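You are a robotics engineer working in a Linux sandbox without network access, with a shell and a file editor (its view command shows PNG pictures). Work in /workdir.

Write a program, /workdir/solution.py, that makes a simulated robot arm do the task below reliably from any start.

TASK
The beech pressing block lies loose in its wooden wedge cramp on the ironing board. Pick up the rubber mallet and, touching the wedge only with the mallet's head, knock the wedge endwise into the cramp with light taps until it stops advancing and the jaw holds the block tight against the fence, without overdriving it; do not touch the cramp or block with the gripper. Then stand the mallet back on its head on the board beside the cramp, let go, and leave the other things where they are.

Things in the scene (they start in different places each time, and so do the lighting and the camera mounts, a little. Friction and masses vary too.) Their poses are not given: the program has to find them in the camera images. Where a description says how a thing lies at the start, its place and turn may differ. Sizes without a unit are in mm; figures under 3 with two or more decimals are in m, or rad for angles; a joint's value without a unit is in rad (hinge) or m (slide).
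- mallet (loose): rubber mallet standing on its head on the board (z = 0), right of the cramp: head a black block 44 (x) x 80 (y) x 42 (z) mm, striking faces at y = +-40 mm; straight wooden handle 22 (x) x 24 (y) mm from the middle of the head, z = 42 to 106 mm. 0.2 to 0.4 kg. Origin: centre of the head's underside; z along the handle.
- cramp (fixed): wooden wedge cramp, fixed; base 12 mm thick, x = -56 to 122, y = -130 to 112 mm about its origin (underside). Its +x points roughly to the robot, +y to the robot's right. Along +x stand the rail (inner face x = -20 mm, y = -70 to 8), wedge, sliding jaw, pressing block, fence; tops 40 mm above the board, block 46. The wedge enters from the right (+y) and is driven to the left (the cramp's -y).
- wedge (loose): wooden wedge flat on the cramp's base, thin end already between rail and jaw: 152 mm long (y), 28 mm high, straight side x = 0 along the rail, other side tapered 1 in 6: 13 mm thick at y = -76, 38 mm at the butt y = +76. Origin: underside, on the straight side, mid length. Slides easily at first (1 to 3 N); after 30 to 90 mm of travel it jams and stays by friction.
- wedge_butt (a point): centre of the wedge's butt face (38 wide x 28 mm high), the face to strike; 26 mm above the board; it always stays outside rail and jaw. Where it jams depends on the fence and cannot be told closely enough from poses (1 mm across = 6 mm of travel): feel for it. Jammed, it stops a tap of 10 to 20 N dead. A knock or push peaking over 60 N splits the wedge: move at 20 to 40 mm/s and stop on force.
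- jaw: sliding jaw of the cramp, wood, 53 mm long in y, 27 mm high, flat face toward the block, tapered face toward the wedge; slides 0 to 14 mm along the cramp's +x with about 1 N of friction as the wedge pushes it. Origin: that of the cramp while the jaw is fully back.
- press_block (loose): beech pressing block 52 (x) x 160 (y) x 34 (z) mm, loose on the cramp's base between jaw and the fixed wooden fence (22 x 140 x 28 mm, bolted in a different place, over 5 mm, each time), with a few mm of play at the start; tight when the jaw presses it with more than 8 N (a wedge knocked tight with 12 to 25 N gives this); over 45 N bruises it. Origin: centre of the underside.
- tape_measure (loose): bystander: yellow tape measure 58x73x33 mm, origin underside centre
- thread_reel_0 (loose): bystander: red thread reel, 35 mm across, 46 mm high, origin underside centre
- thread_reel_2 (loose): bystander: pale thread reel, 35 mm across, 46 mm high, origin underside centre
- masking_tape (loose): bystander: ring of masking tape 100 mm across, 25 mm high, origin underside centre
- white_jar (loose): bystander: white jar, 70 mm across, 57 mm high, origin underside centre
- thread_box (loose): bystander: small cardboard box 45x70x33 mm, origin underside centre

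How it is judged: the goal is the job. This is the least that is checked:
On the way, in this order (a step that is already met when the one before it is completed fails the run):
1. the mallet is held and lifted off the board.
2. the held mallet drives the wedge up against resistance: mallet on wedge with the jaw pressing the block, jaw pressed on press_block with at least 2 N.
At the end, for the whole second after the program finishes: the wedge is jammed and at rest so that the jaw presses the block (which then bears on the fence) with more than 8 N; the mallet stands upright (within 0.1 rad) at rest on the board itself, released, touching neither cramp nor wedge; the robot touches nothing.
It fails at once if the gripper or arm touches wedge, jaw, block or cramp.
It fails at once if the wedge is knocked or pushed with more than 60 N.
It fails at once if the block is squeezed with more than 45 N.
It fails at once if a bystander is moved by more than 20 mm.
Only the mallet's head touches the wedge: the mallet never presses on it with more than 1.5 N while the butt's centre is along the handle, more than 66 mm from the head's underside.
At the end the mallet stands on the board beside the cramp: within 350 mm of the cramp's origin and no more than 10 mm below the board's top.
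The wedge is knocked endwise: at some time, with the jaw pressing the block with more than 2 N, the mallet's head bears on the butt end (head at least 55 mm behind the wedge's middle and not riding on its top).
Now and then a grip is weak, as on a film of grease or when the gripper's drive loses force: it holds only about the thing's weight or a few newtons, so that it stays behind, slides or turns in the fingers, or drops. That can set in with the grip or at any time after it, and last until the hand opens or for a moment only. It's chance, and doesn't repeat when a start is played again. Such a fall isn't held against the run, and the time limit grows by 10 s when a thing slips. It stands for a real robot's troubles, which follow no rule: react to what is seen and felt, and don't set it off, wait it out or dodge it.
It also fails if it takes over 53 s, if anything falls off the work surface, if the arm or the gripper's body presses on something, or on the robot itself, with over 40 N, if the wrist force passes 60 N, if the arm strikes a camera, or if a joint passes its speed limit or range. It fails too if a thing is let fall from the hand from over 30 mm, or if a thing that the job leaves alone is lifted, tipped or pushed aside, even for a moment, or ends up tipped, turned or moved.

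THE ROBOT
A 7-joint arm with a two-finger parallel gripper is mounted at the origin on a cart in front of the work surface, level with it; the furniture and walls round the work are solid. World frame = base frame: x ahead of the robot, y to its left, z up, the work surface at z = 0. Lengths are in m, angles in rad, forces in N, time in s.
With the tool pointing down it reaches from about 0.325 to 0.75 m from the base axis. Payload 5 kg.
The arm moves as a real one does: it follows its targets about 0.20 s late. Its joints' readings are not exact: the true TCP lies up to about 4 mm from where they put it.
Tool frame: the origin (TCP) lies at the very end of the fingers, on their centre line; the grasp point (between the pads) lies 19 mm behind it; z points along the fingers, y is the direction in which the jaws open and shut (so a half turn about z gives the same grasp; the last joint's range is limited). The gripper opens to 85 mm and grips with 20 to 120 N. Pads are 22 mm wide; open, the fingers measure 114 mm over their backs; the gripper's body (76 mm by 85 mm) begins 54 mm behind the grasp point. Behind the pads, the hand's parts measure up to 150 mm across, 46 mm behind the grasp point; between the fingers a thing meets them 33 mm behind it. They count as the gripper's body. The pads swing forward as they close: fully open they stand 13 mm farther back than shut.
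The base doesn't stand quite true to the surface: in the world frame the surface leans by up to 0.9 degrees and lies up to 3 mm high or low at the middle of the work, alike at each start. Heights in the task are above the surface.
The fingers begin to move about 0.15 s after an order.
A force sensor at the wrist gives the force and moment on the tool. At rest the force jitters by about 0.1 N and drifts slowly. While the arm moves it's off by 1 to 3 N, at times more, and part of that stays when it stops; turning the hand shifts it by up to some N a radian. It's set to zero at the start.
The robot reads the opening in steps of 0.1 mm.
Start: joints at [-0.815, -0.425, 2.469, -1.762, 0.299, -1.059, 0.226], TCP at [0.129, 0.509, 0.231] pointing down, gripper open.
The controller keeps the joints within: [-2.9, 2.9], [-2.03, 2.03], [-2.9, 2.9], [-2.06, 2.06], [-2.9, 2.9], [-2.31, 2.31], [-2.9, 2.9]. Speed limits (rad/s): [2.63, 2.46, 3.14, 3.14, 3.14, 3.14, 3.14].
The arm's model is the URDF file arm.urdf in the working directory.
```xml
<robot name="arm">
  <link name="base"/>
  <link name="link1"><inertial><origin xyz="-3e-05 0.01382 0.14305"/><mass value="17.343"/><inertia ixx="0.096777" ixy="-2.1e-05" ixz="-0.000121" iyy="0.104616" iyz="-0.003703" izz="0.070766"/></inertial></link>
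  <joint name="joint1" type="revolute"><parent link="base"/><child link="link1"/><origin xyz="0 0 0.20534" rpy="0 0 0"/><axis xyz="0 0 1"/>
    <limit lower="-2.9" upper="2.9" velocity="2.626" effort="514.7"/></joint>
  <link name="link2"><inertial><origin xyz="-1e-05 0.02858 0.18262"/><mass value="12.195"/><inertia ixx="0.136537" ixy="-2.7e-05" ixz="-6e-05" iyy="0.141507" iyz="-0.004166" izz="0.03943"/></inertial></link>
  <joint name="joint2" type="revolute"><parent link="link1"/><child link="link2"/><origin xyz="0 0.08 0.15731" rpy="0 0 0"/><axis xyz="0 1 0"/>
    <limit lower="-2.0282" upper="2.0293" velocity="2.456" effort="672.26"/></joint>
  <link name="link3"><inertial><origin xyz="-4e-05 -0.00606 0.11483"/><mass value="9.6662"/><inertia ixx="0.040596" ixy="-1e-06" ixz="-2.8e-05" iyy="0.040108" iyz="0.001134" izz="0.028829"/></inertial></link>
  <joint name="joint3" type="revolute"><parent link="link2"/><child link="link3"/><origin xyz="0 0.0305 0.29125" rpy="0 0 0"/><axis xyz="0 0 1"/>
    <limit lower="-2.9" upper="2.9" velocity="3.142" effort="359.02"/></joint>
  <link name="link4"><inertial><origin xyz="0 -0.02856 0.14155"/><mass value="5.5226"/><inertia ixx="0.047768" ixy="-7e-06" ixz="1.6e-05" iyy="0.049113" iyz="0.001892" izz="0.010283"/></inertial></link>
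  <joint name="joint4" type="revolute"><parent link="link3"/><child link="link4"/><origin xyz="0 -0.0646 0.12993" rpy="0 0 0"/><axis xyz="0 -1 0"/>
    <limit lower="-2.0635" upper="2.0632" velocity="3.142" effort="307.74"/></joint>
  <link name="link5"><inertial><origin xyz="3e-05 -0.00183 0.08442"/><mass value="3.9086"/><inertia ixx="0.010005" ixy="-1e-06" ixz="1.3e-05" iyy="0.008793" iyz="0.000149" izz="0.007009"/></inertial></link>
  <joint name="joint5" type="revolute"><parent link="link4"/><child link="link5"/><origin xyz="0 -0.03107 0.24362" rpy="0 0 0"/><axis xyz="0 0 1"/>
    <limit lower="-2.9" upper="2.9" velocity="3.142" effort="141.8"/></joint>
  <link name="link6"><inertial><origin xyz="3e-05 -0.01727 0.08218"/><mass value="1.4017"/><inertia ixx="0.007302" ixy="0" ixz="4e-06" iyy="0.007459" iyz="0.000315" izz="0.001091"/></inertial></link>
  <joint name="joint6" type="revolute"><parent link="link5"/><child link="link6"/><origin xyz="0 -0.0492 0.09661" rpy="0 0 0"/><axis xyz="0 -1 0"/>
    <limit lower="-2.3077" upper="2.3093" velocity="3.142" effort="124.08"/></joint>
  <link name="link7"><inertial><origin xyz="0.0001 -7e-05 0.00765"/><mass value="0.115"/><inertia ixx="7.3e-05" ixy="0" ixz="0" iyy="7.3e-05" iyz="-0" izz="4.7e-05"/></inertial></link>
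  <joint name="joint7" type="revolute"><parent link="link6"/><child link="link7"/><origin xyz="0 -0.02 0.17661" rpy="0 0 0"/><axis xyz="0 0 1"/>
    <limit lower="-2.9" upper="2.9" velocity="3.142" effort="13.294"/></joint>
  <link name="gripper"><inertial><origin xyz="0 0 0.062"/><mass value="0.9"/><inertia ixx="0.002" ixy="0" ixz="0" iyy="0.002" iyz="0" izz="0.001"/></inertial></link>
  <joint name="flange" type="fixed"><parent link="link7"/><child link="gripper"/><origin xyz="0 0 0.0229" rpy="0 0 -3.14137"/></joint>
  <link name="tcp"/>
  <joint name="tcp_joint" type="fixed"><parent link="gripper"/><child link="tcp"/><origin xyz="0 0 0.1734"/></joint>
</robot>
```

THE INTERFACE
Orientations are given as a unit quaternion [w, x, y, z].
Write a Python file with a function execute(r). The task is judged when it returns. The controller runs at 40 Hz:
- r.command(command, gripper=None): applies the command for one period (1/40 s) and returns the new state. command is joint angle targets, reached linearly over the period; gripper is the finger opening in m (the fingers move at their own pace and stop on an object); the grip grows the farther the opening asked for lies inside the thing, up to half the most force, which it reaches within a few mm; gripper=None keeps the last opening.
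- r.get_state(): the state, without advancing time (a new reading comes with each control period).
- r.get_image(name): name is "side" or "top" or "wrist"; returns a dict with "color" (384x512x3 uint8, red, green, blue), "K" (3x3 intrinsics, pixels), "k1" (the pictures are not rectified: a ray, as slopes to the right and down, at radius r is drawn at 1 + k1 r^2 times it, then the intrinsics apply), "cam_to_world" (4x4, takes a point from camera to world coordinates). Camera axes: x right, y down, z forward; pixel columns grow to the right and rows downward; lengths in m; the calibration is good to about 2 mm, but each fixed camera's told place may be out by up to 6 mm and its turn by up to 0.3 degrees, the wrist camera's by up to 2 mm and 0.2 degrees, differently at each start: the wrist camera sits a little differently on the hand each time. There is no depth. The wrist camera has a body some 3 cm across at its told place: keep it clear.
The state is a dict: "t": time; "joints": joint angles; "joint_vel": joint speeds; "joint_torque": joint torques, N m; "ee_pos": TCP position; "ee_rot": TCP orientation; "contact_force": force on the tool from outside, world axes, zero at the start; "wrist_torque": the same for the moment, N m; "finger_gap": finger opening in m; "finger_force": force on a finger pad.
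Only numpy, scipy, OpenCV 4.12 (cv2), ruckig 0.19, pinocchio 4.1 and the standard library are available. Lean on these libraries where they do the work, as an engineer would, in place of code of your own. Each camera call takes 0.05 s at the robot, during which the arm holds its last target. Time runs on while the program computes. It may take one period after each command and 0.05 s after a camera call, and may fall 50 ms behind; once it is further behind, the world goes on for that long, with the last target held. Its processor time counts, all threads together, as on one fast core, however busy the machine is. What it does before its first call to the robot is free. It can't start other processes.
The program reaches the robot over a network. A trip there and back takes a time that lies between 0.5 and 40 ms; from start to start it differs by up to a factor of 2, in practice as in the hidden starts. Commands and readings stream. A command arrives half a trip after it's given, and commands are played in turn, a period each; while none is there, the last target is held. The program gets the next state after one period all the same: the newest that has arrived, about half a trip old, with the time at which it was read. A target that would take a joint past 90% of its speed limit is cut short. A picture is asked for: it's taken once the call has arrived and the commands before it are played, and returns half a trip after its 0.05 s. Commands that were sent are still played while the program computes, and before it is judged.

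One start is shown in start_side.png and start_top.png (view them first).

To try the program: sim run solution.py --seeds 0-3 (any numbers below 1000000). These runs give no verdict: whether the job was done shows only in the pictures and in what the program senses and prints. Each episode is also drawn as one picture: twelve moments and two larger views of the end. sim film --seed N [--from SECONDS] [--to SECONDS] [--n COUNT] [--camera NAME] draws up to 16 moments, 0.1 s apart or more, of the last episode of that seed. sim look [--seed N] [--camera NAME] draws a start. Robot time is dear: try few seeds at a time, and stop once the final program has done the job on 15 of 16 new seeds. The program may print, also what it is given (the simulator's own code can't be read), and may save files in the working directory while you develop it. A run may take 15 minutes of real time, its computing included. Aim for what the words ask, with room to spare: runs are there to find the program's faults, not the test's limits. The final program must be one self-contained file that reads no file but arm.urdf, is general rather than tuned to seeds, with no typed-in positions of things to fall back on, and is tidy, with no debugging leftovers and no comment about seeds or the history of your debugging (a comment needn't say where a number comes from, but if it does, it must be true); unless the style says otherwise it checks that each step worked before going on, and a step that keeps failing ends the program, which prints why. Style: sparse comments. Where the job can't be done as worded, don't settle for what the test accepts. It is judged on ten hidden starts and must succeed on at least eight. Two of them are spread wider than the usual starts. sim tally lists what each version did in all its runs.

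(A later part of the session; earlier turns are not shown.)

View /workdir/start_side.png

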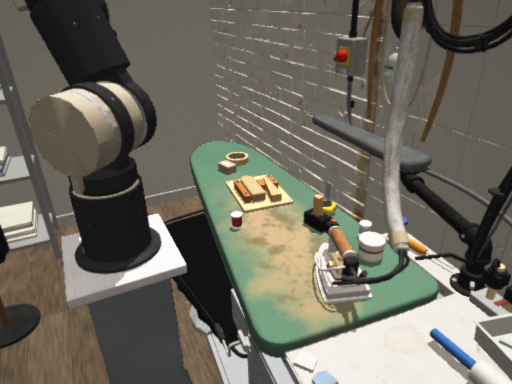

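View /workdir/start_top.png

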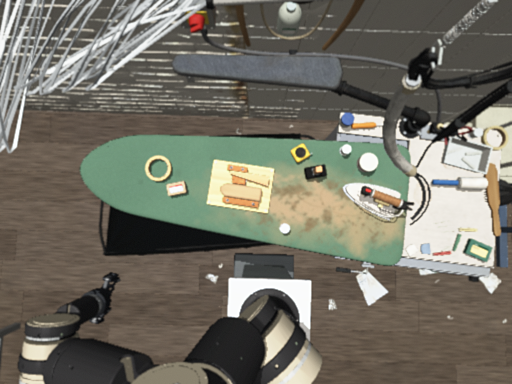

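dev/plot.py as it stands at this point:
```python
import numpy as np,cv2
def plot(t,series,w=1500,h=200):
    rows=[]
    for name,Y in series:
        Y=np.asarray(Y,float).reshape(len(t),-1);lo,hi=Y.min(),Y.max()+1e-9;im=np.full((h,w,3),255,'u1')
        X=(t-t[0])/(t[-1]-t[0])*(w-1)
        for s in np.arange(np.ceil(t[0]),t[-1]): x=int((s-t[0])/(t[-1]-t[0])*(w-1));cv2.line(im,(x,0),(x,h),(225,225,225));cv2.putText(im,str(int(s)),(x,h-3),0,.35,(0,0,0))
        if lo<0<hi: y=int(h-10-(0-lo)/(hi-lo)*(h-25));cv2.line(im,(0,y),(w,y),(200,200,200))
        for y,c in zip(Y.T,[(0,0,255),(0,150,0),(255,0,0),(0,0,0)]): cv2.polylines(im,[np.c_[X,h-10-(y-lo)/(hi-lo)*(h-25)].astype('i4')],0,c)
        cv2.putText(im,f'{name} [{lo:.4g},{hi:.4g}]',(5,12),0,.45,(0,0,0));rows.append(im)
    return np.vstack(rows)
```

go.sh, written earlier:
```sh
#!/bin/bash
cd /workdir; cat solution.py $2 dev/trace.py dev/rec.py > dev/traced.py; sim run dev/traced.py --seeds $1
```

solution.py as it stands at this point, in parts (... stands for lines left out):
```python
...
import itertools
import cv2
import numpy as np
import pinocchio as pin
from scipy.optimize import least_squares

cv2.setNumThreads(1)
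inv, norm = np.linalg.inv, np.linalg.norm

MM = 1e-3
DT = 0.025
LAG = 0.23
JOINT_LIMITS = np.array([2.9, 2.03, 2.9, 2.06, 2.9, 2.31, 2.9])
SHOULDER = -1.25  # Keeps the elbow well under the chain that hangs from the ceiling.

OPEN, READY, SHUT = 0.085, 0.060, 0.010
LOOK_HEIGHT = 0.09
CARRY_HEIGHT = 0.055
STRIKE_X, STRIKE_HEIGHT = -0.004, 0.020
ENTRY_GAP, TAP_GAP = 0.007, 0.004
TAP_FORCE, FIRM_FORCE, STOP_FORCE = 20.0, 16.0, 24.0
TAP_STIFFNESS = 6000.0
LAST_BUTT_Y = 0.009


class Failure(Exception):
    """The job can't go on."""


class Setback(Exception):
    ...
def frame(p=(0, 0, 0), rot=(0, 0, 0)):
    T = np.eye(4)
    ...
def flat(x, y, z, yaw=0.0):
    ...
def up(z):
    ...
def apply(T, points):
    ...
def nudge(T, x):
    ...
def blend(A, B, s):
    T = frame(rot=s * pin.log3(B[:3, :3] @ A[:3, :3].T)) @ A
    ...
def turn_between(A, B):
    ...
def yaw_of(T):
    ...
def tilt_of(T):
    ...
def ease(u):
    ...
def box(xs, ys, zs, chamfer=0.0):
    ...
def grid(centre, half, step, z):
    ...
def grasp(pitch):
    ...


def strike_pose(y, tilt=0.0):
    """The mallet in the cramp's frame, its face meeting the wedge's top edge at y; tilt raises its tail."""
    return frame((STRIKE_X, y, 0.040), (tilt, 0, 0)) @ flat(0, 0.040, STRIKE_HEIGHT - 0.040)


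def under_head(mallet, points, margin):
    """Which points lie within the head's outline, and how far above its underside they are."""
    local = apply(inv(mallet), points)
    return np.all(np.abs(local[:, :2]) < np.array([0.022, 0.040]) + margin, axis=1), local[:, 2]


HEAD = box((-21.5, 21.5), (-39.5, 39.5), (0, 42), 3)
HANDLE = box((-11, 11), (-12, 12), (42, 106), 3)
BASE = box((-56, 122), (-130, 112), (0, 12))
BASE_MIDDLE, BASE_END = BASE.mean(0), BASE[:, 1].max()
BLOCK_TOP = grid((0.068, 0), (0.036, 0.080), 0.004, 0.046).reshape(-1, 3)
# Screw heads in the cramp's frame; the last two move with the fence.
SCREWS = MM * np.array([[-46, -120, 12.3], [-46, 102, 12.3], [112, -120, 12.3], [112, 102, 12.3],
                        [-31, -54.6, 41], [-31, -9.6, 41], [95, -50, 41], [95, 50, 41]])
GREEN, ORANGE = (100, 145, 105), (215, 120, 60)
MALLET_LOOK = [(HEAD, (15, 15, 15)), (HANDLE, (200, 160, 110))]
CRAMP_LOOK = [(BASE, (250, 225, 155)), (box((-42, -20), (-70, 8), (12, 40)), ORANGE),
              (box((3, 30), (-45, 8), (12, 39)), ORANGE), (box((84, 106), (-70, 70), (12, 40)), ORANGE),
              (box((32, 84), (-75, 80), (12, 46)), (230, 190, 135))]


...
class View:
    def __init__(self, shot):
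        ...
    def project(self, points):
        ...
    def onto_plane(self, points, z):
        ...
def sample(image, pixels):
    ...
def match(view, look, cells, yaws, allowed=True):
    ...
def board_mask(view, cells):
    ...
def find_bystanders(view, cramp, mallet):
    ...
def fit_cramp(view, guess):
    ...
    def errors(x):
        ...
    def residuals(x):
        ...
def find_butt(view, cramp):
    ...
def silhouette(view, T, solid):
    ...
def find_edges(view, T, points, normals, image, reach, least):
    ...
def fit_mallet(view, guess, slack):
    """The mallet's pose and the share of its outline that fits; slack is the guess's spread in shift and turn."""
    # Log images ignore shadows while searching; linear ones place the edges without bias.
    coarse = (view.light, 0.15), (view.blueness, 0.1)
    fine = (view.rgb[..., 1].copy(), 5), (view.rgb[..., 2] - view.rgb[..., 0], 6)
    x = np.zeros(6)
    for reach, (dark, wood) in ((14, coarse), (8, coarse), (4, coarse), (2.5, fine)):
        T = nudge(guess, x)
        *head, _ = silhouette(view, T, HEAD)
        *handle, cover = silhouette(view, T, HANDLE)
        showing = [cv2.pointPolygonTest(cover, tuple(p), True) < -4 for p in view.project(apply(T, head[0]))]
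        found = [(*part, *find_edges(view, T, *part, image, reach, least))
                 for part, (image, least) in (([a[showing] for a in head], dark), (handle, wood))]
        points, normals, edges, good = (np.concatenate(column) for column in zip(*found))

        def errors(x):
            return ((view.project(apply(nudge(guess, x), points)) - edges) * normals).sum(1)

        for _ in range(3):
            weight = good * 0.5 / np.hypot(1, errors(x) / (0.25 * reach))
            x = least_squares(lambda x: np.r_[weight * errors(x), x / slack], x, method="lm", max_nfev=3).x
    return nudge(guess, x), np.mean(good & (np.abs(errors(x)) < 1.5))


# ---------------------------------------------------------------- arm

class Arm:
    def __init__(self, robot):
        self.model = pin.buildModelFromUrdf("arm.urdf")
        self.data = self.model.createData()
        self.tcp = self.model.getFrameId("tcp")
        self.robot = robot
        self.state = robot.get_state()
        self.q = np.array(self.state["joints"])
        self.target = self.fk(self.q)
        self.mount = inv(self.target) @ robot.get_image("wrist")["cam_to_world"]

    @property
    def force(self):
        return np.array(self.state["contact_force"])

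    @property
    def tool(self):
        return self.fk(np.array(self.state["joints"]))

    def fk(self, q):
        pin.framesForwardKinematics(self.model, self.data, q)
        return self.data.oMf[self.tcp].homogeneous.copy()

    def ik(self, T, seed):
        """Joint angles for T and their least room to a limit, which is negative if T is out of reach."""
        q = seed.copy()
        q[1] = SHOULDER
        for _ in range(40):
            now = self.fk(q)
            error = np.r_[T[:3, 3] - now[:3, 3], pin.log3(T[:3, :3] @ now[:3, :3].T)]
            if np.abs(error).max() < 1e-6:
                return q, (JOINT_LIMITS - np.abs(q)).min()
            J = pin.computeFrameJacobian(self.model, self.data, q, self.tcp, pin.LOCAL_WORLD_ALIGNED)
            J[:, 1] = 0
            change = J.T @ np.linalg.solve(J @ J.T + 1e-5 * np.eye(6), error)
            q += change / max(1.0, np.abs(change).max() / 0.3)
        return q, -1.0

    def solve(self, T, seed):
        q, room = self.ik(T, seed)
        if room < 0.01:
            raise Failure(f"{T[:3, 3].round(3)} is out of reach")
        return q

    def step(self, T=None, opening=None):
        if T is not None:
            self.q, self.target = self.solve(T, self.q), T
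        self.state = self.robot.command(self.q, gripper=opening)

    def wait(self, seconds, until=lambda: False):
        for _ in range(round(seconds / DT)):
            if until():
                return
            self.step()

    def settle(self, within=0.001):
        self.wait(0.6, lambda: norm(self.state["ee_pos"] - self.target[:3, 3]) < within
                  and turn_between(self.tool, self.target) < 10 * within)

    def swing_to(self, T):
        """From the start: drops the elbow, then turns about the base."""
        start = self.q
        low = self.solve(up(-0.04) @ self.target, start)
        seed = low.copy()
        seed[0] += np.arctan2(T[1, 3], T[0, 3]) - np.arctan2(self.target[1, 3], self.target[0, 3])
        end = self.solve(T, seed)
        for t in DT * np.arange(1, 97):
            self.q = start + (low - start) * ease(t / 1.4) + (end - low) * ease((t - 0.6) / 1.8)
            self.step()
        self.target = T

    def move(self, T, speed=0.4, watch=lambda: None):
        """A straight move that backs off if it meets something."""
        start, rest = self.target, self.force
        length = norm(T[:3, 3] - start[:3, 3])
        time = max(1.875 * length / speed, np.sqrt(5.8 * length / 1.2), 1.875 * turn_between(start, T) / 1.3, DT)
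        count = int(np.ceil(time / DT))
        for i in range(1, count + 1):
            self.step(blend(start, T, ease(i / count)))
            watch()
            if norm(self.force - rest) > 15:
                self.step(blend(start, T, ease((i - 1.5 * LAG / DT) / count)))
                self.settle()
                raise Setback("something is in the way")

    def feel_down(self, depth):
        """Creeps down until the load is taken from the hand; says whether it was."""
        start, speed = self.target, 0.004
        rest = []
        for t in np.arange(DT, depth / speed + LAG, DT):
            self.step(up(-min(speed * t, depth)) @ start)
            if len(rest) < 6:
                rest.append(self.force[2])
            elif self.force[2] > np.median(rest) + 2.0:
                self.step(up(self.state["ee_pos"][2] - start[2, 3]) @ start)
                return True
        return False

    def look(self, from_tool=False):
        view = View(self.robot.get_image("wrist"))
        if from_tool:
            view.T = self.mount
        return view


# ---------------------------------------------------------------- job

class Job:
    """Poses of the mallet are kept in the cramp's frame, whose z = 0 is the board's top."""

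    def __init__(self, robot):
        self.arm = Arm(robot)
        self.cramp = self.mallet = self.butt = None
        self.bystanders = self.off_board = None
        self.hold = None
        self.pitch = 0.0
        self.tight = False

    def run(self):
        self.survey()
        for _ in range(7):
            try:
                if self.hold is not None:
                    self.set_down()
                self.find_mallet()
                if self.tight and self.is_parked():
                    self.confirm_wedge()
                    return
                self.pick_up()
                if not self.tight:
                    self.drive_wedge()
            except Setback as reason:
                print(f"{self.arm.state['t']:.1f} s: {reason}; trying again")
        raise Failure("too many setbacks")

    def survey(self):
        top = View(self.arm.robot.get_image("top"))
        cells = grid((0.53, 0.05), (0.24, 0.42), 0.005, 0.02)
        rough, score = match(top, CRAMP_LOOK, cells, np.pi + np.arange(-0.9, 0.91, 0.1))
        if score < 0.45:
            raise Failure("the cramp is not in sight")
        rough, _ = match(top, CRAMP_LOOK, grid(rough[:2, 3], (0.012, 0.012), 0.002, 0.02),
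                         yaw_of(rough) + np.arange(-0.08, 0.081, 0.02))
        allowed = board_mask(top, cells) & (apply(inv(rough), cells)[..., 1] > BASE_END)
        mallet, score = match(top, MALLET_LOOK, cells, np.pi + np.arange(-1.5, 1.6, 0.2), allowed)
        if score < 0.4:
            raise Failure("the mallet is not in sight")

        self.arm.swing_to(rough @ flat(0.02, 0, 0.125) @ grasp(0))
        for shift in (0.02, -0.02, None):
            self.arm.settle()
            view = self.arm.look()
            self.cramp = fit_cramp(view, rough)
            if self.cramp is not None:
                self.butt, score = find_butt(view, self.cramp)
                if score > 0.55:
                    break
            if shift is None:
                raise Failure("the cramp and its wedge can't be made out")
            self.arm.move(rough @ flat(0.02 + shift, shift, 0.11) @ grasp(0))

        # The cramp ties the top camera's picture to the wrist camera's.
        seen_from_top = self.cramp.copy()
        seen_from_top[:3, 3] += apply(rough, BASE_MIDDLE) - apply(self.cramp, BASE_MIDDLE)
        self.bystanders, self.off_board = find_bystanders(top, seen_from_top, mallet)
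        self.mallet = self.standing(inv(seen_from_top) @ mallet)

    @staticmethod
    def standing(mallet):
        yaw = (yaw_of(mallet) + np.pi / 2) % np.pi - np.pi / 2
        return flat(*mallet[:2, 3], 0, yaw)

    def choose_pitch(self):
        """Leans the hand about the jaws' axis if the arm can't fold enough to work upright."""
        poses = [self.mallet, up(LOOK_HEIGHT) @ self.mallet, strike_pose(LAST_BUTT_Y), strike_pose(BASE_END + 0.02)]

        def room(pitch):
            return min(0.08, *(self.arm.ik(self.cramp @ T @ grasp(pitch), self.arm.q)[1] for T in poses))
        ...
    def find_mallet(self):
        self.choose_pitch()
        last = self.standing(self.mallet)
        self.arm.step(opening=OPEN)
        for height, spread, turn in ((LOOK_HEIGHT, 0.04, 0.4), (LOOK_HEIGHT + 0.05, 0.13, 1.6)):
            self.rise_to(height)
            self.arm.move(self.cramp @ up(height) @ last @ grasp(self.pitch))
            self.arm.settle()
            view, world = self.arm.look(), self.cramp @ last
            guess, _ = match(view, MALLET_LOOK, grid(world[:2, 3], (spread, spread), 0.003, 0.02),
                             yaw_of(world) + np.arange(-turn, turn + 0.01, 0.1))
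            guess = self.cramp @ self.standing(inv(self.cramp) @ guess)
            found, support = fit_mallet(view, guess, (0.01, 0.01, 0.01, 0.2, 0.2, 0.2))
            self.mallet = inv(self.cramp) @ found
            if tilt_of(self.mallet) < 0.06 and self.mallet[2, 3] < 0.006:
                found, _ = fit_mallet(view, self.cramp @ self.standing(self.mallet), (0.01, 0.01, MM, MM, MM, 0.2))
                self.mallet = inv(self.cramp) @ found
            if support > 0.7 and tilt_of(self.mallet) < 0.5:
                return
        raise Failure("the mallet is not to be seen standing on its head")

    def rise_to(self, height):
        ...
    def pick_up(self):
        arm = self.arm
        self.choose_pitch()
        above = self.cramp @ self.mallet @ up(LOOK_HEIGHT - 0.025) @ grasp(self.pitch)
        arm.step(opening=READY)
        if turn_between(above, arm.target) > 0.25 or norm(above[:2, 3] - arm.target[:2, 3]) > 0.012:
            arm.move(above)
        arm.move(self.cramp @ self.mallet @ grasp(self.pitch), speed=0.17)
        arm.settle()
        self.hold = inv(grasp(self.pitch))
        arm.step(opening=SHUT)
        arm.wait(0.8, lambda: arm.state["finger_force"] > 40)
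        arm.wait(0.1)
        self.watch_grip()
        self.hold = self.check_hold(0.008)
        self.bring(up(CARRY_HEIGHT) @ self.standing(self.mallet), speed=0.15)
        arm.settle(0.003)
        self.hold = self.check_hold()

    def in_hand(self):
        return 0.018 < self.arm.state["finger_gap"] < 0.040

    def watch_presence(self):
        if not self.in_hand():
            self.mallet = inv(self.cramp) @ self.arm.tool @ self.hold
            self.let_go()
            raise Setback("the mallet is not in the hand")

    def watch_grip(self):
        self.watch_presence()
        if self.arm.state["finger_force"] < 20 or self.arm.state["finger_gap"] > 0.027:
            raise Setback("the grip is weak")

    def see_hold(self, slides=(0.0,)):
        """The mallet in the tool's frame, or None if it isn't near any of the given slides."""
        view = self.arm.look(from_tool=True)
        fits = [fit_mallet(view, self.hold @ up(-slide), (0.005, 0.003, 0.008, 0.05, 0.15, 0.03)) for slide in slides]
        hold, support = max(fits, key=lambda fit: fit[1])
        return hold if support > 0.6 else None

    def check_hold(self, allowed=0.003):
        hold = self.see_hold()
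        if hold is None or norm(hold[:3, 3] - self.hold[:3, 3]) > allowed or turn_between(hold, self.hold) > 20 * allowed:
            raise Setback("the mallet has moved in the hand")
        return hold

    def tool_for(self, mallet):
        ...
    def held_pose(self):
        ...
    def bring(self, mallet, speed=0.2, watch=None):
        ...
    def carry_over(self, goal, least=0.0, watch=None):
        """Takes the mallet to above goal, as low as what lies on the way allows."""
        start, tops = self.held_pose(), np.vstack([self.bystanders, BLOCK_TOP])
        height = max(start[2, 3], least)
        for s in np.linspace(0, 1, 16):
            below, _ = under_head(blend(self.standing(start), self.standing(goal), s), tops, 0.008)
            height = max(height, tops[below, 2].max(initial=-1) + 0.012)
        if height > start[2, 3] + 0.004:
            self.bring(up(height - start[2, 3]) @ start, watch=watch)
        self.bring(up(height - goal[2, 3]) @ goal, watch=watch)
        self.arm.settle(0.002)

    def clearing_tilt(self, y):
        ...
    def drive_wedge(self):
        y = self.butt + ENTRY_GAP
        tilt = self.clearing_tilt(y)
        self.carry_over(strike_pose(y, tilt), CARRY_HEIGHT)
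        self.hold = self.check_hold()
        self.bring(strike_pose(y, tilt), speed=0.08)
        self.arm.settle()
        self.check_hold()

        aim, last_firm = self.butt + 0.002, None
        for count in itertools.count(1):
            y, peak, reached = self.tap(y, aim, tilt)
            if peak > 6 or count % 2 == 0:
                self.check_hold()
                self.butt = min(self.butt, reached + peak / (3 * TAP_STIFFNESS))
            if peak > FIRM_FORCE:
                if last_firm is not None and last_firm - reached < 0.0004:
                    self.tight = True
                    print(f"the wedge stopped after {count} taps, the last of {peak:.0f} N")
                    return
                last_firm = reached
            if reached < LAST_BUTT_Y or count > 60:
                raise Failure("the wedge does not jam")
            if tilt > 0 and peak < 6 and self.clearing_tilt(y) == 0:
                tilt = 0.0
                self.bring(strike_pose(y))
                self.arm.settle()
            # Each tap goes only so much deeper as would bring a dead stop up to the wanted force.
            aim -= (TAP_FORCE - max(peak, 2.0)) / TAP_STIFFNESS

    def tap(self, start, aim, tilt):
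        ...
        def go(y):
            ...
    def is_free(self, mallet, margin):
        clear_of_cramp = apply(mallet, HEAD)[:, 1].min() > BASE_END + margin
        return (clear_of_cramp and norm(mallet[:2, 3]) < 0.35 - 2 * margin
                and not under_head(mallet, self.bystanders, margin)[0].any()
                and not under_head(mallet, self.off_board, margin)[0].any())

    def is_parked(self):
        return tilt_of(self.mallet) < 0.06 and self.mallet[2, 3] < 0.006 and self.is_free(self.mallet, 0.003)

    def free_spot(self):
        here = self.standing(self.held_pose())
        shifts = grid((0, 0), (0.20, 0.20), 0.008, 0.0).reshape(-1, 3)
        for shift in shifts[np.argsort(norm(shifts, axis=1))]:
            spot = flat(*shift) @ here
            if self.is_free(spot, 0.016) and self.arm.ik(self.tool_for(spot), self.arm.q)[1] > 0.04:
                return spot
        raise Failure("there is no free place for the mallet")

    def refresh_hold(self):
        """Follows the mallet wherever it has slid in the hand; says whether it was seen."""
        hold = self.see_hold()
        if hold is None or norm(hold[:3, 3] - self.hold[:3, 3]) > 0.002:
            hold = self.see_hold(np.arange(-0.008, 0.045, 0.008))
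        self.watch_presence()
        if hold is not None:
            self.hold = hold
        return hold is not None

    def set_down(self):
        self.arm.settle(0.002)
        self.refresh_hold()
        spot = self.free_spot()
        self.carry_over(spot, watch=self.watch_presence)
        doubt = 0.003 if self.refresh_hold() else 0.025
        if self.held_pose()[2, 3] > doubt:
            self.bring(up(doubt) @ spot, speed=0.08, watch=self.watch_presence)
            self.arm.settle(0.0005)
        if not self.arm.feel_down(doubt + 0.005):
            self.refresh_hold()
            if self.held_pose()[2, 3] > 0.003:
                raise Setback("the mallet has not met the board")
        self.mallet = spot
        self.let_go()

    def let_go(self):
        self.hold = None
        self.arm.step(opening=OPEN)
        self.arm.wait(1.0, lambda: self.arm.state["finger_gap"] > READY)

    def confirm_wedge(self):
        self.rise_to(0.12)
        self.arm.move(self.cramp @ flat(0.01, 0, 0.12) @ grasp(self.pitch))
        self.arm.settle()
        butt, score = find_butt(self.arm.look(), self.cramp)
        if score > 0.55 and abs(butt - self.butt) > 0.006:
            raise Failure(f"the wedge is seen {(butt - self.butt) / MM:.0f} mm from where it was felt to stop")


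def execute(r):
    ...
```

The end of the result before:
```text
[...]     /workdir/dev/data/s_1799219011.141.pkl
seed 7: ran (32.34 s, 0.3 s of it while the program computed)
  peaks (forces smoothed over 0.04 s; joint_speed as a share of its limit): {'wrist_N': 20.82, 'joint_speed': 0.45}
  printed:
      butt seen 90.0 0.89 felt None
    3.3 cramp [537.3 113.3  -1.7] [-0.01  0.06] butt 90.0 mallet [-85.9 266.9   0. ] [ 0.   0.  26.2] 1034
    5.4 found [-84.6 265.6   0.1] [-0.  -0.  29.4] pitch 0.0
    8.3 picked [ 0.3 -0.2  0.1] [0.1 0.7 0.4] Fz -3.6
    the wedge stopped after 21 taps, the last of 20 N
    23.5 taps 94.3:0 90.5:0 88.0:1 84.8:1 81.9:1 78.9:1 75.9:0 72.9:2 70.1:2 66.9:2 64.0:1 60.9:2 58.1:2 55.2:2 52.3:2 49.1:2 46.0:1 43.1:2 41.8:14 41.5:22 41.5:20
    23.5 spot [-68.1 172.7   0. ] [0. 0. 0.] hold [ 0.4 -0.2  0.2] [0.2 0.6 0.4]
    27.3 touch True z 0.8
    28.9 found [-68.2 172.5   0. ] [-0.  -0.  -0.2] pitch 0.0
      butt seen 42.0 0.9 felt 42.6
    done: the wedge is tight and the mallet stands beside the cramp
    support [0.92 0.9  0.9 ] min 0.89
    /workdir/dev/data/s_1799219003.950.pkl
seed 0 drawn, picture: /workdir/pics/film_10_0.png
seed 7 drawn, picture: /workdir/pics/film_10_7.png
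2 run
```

```bash
cd /workdir; cat > dev/pl.py <<'E'
import sys;sys.path.insert(0,'dev')
from plot import *
import pickle,glob,pinocchio as pin
np.set_printoptions(precision=2,suppress=True,linewidth=200)
d=pickle.load(open(glob.glob(f'dev/data/*{sys.argv[1]}*')[0],'rb'))
m=pin.buildModelFromUrdf('arm.urdf');D=m.createData();f=m.getFrameId('tcp')
def fk(q): pin.framesForwardKinematics(m,D,q);return D.oMf[f].translation.copy()
t0,t1=map(float,sys.argv[2:4])
L=[l for l in d['log'] if t0<=l[2]['t']<=t1];g=lambda k:np.array([l[2][k] for l in L]);t=g('t');c=np.array([fk(l[0]) for l in L]);p=g('ee_pos');F=g('contact_force')
cv2.imwrite(sys.argv[4] if len(sys.argv)>4 else '/tmp/a.png',plot(t,[('F',F),('y',np.c_[c[:,1],p[:,1]]),('z',np.c_[c[:,2],p[:,2]]),('ff',g('finger_force')),('gap',g('finger_gap'))],h=170))
E
python3 dev/pl.py 9011.141 6 18; python3 dev/pl.py 9011.141 29 37 /tmp/b.png
```

View /tmp/a.png

View /tmp/b.png

View /workdir/pics/film_10_7.png

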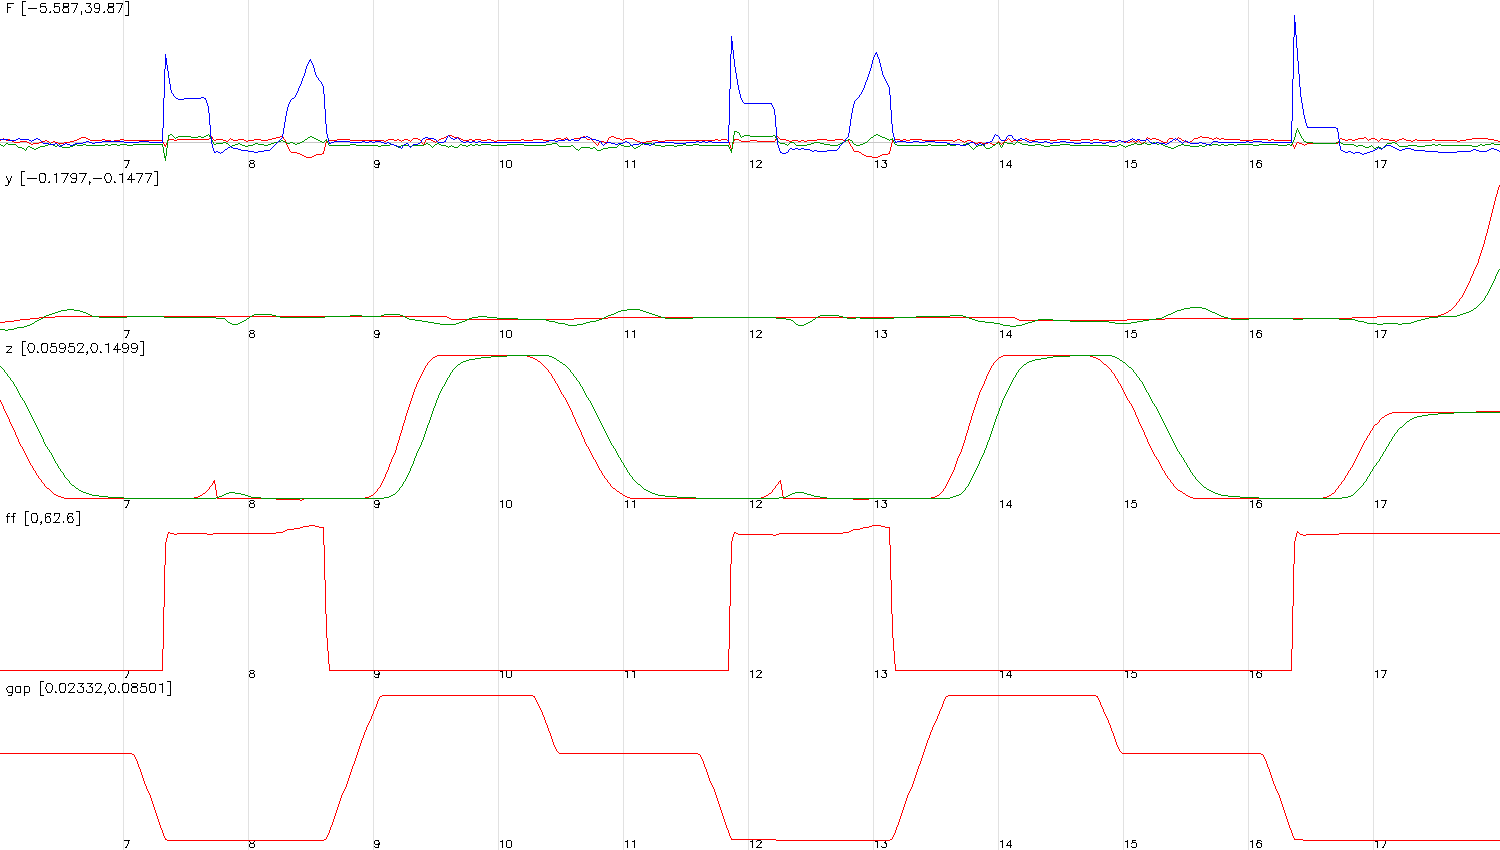

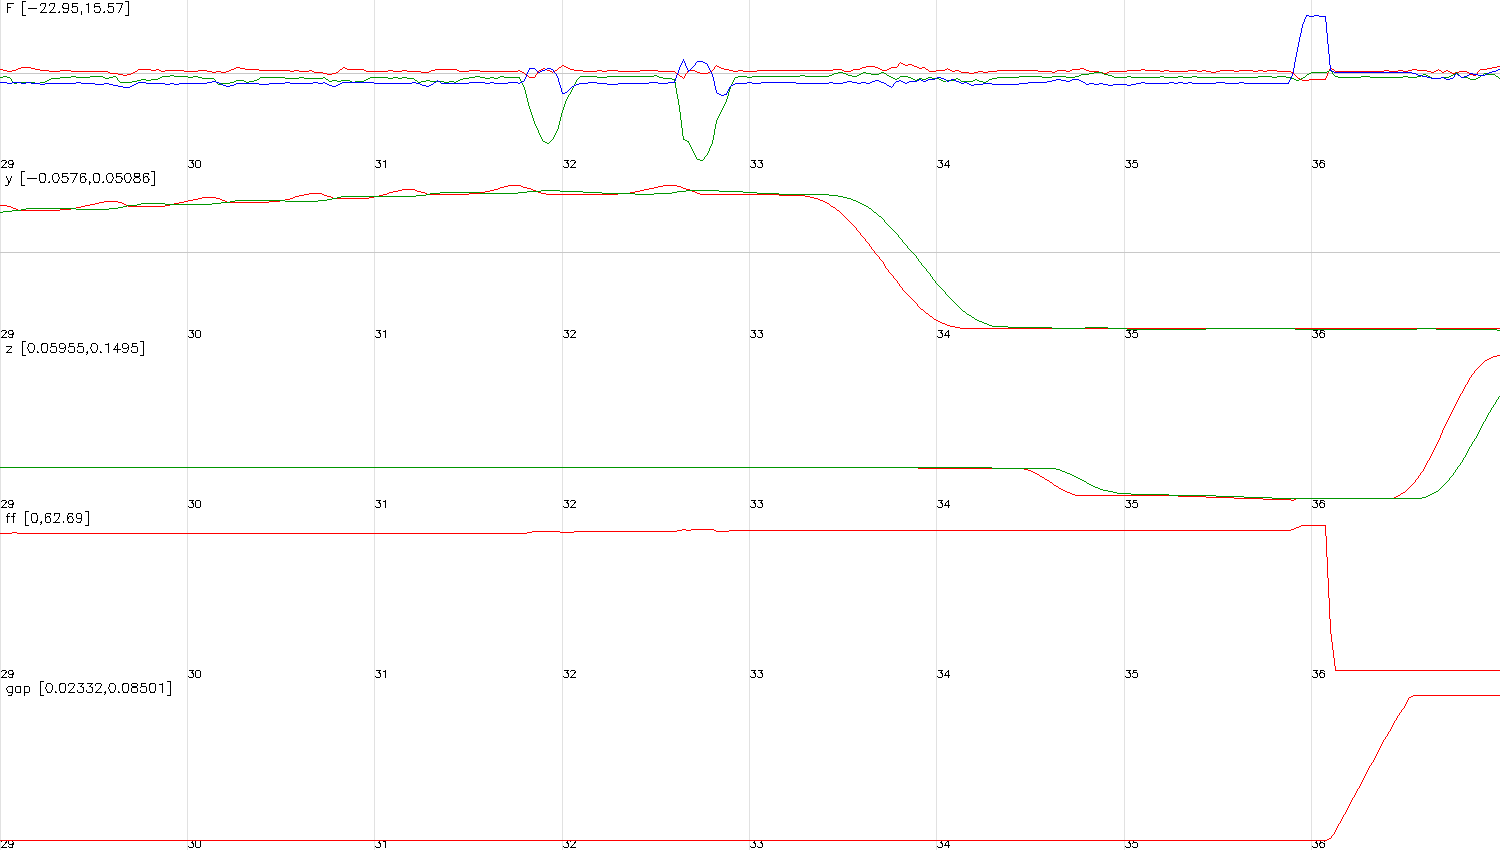

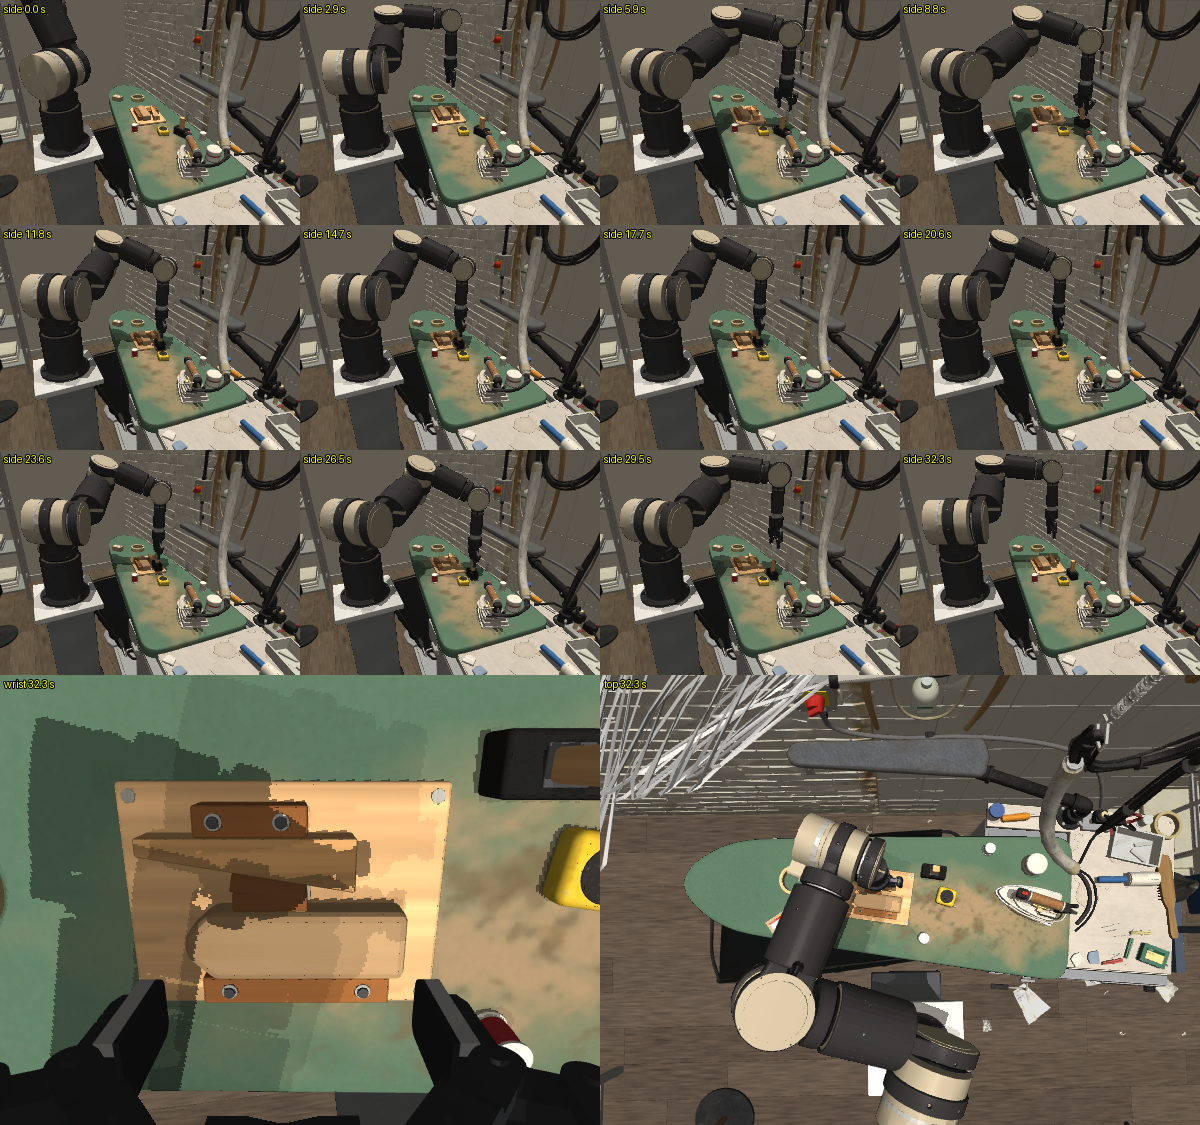

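```bash
cd /workdir; python3 - <<'E'
s=open('solution.py').read()
def rep(a,b):
    global s
    assert s.count(a)==1,(s.count(a),a)
    s=s.replace(a,b)
rep("""TAP_FORCE, FIRM_FORCE, STOP_FORCE = 20.0, 16.0, 24.0
TAP_STIFFNESS = 6000.0
""","""CONTACT_FORCE, FIRM_FORCE, STOP_FORCE = 6.0, 16.0, 24.0
TAP_STIFFNESS = 6000.0
# How much deeper the next tap goes for a given peak of the last one: even a dead stop stays near 20 N.
TAP_PEAKS, TAP_STEPS = (3, 8, 20, 32), (0.003, 0.0015, 0.0, -0.0014)
""")
rep("LAG = 0.23\n","LAG = 0.23\nTIME_LIMIT = 53.0\n")
rep("start, rest = self.target, self.force\n","start, limit = self.target, norm(self.force) + 12\n")
rep("if norm(self.force - rest) > 15:","if norm(self.force) > limit:")
rep("""            if len(rest) < 6:
                rest.append(self.force[2])
            elif self.force[2] > np.median(rest) + 2.0:
""","""            if len(rest) < 6:
                rest.append(self.force[2])
            if self.force[2] > min(np.median(rest) + 2.0, 4.0):
""")
rep("""    def look(self, from_tool=False):""","""    def grip(self):
        \"\"\"Shuts slowly at the last, as the swinging pads would otherwise ram the mallet into the board.\"\"\"
        self.step(opening=0.030)
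        self.wait(0.15)
        for opening in np.linspace(0.030, 0.020, 16):
            self.step(opening=opening)
        self.step(opening=SHUT)
        self.wait(0.5, lambda: self.state["finger_force"] > 50)

    def look(self, from_tool=False):""")
rep("""        arm.step(opening=SHUT)
        arm.wait(0.8, lambda: arm.state["finger_force"] > 40)
        arm.wait(0.1)
""","""        arm.grip()
""")
rep("""    def in_hand(self):
        return 0.018 < self.arm.state["finger_gap"] < 0.040

    def watch_presence(self):
        if not self.in_hand():
""","""    def watch_presence(self):
        if self.arm.state["finger_gap"] < 0.018:
""")
rep("""            found, support = fit_mallet(view, guess, (0.01, 0.01, 0.01, 0.2, 0.2, 0.2))
            self.mallet = inv(self.cramp) @ found
            if tilt_of(self.mallet) < 0.06 and self.mallet[2, 3] < 0.006:
                found, _ = fit_mallet(view, self.cramp @ self.standing(self.mallet), (0.01, 0.01, MM, MM, MM, 0.2))
                self.mallet = inv(self.cramp) @ found
            if support > 0.7 and tilt_of(self.mallet) < 0.5:
                return
""","""            found, support = best_fit(view, [guess @ lean for lean in LEANS], (0.01, 0.01, 0.01, 0.2, 0.2, 0.2))
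            if support > 0.7 and tilt_of(found) < 0.5:
                self.mallet = inv(self.cramp) @ found
                if on_board(self.mallet, 0.006):
                    found, _ = fit_mallet(view, self.cramp @ standing(self.mallet), (0.01, 0.01, MM, MM, MM, 0.2))
                    self.mallet = inv(self.cramp) @ found
                return
""")
rep("""    @staticmethod
    def standing(mallet):
        yaw = (yaw_of(mallet) + np.pi / 2) % np.pi - np.pi / 2
        return flat(*mallet[:2, 3], 0, yaw)

""","")
s=s.replace("self.standing(","standing(")
rep("""def under_head(""","""def standing(mallet):
    \"\"\"The same place, upright on the board, and of the two like turns the one nearer the cramp's.\"\"\"
    return flat(*mallet[:2, 3], 0, (yaw_of(mallet) + np.pi / 2) % np.pi - np.pi / 2)


def on_board(mallet, within):
    return tilt_of(mallet) < 0.06 and mallet[2, 3] < within


def under_head(""")
rep("""GREEN, ORANGE""","""# A mallet that fell may stand upright, or lean on the edge of the base.
LEANS = [np.eye(4)] + [frame((0, 0, 0.007), turn) for turn in 0.2 * np.vstack([np.eye(3)[:2], -np.eye(3)[:2]])]
GREEN, ORANGE""")
rep("""

# ---------------------------------------------------------------- arm
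""","""

def best_fit(view, guesses, slack):
    best = None, -1.0
    for guess in guesses:
        best = max(best, fit_mallet(view, guess, slack), key=lambda fit: fit[1])
        if best[1] > 0.84:
            break
    return best


# ---------------------------------------------------------------- arm
""")
rep("""        view = self.arm.look(from_tool=True)
        fits = [fit_mallet(view, self.hold @ up(-slide), (0.005, 0.003, 0.008, 0.05, 0.15, 0.03)) for slide in slides]
        hold, support = max(fits, key=lambda fit: fit[1])
        return hold if support > 0.6 else None
""","""        hold, support = best_fit(self.arm.look(from_tool=True), [self.hold @ up(-slide) for slide in slides],
                                 (0.005, 0.003, 0.008, 0.05, 0.15, 0.03))
        return hold if support > 0.6 else None
""")
rep("""        if hold is None or norm(hold[:3, 3] - self.hold[:3, 3]) > allowed or turn_between(hold, self.hold) > 20 * allowed:
""","""        if hold is None or norm(apply(hold, HEAD) - apply(self.hold, HEAD), axis=1).max() > allowed:
""")
rep("def check_hold(self, allowed=0.003):","def check_hold(self, allowed=0.0035):")
rep("height = max(start[2, 3], least)","height = max(start[2, 3] + 0.003, least)")
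rep("if height > start[2, 3] + 0.004:","if height > start[2, 3] + 0.005:")
rep("self.carry_over(strike_pose(y, tilt), CARRY_HEIGHT)","self.carry_over(strike_pose(y, tilt), CARRY_HEIGHT)")
s=s.replace("peak > 6","peak > CONTACT_FORCE").replace("peak < 6","peak < CONTACT_FORCE")
rep("""            # Each tap goes only so much deeper as would bring a dead stop up to the wanted force.
            aim -= (TAP_FORCE - max(peak, 2.0)) / TAP_STIFFNESS
""","""            aim -= np.interp(peak, TAP_PEAKS, TAP_STEPS)
""")
rep("""        return (clear_of_cramp and norm(mallet[:2, 3]) < 0.35 - 2 * margin
                and not under_head(mallet, self.bystanders, margin)[0].any()
""","""        beside_cramp = not self.tight or norm(mallet[:2, 3]) < 0.34 - margin
        return (clear_of_cramp and beside_cramp and not under_head(mallet, self.bystanders, margin)[0].any()
""")
rep("return tilt_of(self.mallet) < 0.06 and self.mallet[2, 3] < 0.006 and self.is_free","return on_board(self.mallet, 0.006) and self.is_free")
rep("if self.is_free(spot, 0.016) and","if self.is_free(spot, 0.016 if self.tight else 0.010) and")
rep("""        hold = self.see_hold()
        if hold is None or norm(hold[:3, 3] - self.hold[:3, 3]) > 0.002:
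            hold = self.see_hold(np.arange(-0.008, 0.045, 0.008))
        self.watch_presence()
""","""        self.watch_presence()
        hold = self.see_hold((0, 0.008, 0.016, -0.008, 0.024, 0.032, 0.040))
""")
a=s.index("    def set_down(self):");b=s.index("    def let_go")
s=s[:a]+'''    def set_down(self):
        self.arm.settle(0.002)
        self.refresh_hold()
        if not on_board(self.held_pose(), 0.002):
            self.lower_onto(self.free_spot())
        self.let_go()

    def lower_onto(self, spot):
        self.carry_over(spot, watch=self.watch_presence)
        doubt = 0.003 if self.refresh_hold() else 0.025
        if self.held_pose()[2, 3] > doubt:
            self.bring(up(doubt) @ spot, speed=0.08, watch=self.watch_presence)
            self.arm.settle(0.0005)
        if not self.arm.feel_down(max(self.held_pose()[2, 3], 0) + 0.004):
            self.refresh_hold()
            if self.held_pose()[2, 3] > 0.003:
                raise Setback("the mallet has not met the board")

'''+s[b:]
rep("""            self.mallet = inv(self.cramp) @ self.arm.tool @ self.hold
            self.let_go()""","""            self.let_go()""")
rep("""        self.hold = None
        self.arm.step(opening=OPEN)
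        self.arm.wait""","""        self.mallet, self.hold = inv(self.cramp) @ self.arm.tool @ self.hold, None
        self.arm.step(opening=OPEN)
        self.arm.wait""")
rep("""        self.choose_pitch()
        last = standing(self.mallet)
""","""        self.mallet = last = standing(self.mallet)
        self.choose_pitch()
""")
rep("""        if score > 0.55 and abs(butt - self.butt) > 0.006:
            raise Failure(f"the wedge is seen {(butt - self.butt) / MM:.0f} mm from where it was felt to stop")
""","""        if score > 0.7 and butt > self.butt + 0.004:
            self.butt, self.tight = butt, False
            raise Setback("the wedge is not where it was felt to stop")
""")
rep("""                    self.confirm_wedge()
                    return""","""                    if self.arm.state["t"] < TIME_LIMIT - 5:
                        self.confirm_wedge()
                    return""")
open('solution.py','w').write(s)
E
cat > dev/t3.py <<'E'
import sys,pickle,glob,numpy as np
np.set_printoptions(precision=1,suppress=True,linewidth=200)
for f in sorted(glob.glob('dev/data/s_*'))[-int(sys.argv[1]):]:
    L=pickle.load(open(f,'rb'))['log'];g=lambda k:np.array([l[2][k] for l in L]);t=g('t');F=g('contact_force');ff=g('finger_force')
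    on=np.flatnonzero((ff[1:]>10)&(ff[:-1]<=10));off=np.flatnonzero((ff[1:]<=10)&(ff[:-1]>10));N=np.linalg.norm(F,axis=1)
    print(f[-12:],'grip',[(round(t[i],1),N[i-5:i+15].max().round(1)) for i in on],'release',[(round(t[i],1),N[i-15:i+5].max().round(1)) for i in off],'max',N.max().round(1),'min ff',ff[on[0]+12:off[-1]-3].min().round(1))
E
dev/go.sh 0,2,3; python3 dev/t3.py 3
```

```text
seed 0: ran (38.64 s, 0.3 s of it while the program computed)
  peaks (forces smoothed over 0.04 s; joint_speed as a share of its limit): {'wrist_N': 20.61, 'joint_speed': 0.45}
  printed:
      butt seen 81.5 0.76 felt None
    3.3 cramp [517.6 113.5  -1.7] [-0.15 -0.13] butt 81.5 mallet [-138.   269.3    0. ] [ 0.   0.  -5.4] 1253
    5.5 found [-140.9  267.     0.3] [-0.  -0.  -0.4] pitch 0.0
    7.8 s: the grip is weak; trying again
    8.1 spot [-141.   267.3    0. ] [ 0.  -0.  -0.4] hold [-0.1  0.3 -6.4] [-0.2  0.2  0.1]
    10.5 touch False z -3.9
    12.1 found [-141.   266.6    0.5] [-0.   0.  -0.2] pitch 0.0
    15.1 picked [0.  0.4 0.6] [-0.2  0.4 -0.1] Fz -2.1
    the wedge stopped after 22 taps, the last of 21 N
    30.8 taps 85.6:0 82.1:1 79.5:2 76.4:1 73.5:1 70.4:1 67.4:2 64.5:1 61.4:2 58.5:3 55.4:3 52.5:2 49.4:4 46.9:2 43.8:3 40.9:2 37.6:2 34.8:3 31.8:2 29.0:2 28.2:18 28.1:21
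    30.8 spot [  4.  175.2   0. ] [0. 0. 0.] hold [0.  0.5 0.6] [-0.2  0.3 -0. ]
    33.7 touch True z 0.9
    35.3 found [  4.  174.7   0.3] [-0.   0.   0.1] pitch 0.0
      butt seen 28.0 0.88 felt 29.1
    done: the wedge is tight and the mallet stands beside the cramp
    support [1.   0.97 0.91] min 0.87
    /workdir/dev/data/s_1799219197.222.pkl
seed 2: ran (34.14 s, 0.37 s of it while the program computed)
  peaks (forces smoothed over 0.04 s; joint_speed as a share of its limit): {'wrist_N': 17.81, 'joint_speed': 0.48}
  printed:
      butt seen 94.5 0.85 felt None
    3.3 cramp [596.7 131.   -2. ] [-0.05  0.18] butt 94.5 mallet [-52.3 205.6   0. ] [ 0.   0.  -6.5] 858
    5.1 found [-53.2 200.8  -0. ] [-0.   0.  -5.6] pitch 0.0
    8.1 picked [ 0.5  0.2 -1.1] [-0.1  0.2  0. ] Fz -2.6
    the wedge stopped after 26 taps, the last of 18 N
    25.8 taps 98.9:0 95.4:0 92.6:0 89.5:1 86.6:0 83.5:2 80.5:1 77.6:1 74.6:1 71.7:2 68.5:1 65.7:2 62.5:1 59.7:2 56.6:1 53.8:2 50.5:3 48.1:2 44.7:2 41.9:2 38.7:3 36.2:2 33.8:9 33.6:15 33.5:17 33.4:18
    25.8 spot [ -4.1 171.6   0. ] [ 0. -0. -0.] hold [ 0.3  0.3 -0.8] [-0.   0.6  0. ]
    29.2 touch True z -0.6
    30.7 found [ -4.5 171.3  -0.3] [-0. -0. -0.] pitch 0.0
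      butt seen 33.5 0.94 felt 34.3
    done: the wedge is tight and the mallet stands beside the cramp
    support [1.   0.99 0.94] min 0.83
    /workdir/dev/data/s_1799219192.659.pkl
seed 3: ran (34.24 s, 0.37 s of it while the program computed)
  peaks (forces smoothed over 0.04 s; joint_speed as a share of its limit): {'wrist_N': 22.23, 'joint_speed': 0.45}
  printed:
      butt seen 93.5 0.64 felt None
    3.3 cramp [519.7 128.1  -1.2] [-0.09 -0.02] butt 93.5 mallet [ 54.6 225.4   0. ] [  0.    0.  -17.9] 886
    5.1 found [ 53.8 221.4   0.3] [ -0.    0.  -16.1] pitch 0.0
    7.5 s: the grip is weak; trying again
    9.3 found [ 53.9 220.9   0.2] [ -0.   0. -16.] pitch 0.0
    12.3 picked [ 0.3  0.2 -0.2] [0.  0.2 0. ] Fz -2.7
    the wedge stopped after 20 taps, the last of 21 N
    26.5 taps 97.4:0 94.1:0 91.1:1 88.2:1 85.1:1 82.2:1 79.1:0 76.3:1 73.2:2 70.4:1 67.1:1 64.2:1 61.1:1 58.3:1 55.2:1 52.3:3 49.6:2 47.8:12 47.5:23 47.5:21
    26.5 spot [ -4.1 171.3   0. ] [ 0.  -0.  -0.1] hold [0.1 0.1 0.2] [-0.   0.4 -0. ]
    29.3 touch True z 0.5
    30.8 found [ -4.2 170.9   0.1] [-0.  0. -0.] pitch 0.0
      butt seen 47.5 0.63 felt 48.5
    done: the wedge is tight and the mallet stands beside the cramp
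    support [0.95 0.97 0.91] min 0.89
    /workdir/dev/data/s_1799219195.983.pkl
seed 0 drawn, picture: /workdir/pics/film_13_0.png
seed 2 drawn, picture: /workdir/pics/film_13_2.png
seed 3 drawn, picture: /workdir/pics/film_13_3.png
3 run
9192.659.pkl grip [(np.float64(7.1), np.float64(15.5))] release [(np.float64(29.3), np.float64(11.5))] max 19.0 min ff 58.8
9195.983.pkl grip [(np.float64(7.1), np.float64(18.4)), (np.float64(11.4), np.float64(17.5))] release [(np.float64(8.0), np.float64(2.9)), (np.float64(29.5), np.float64(14.0))] max 25.1 min ff 0.0
9197.222.pkl grip [(np.float64(7.5), np.float64(24.4)), (np.float64(14.1), np.float64(25.2))] release [(np.float64(7.8), np.float64(24.4)), (np.float64(33.9), np.float64(16.4))] max 25.2 min ff 0.0
```

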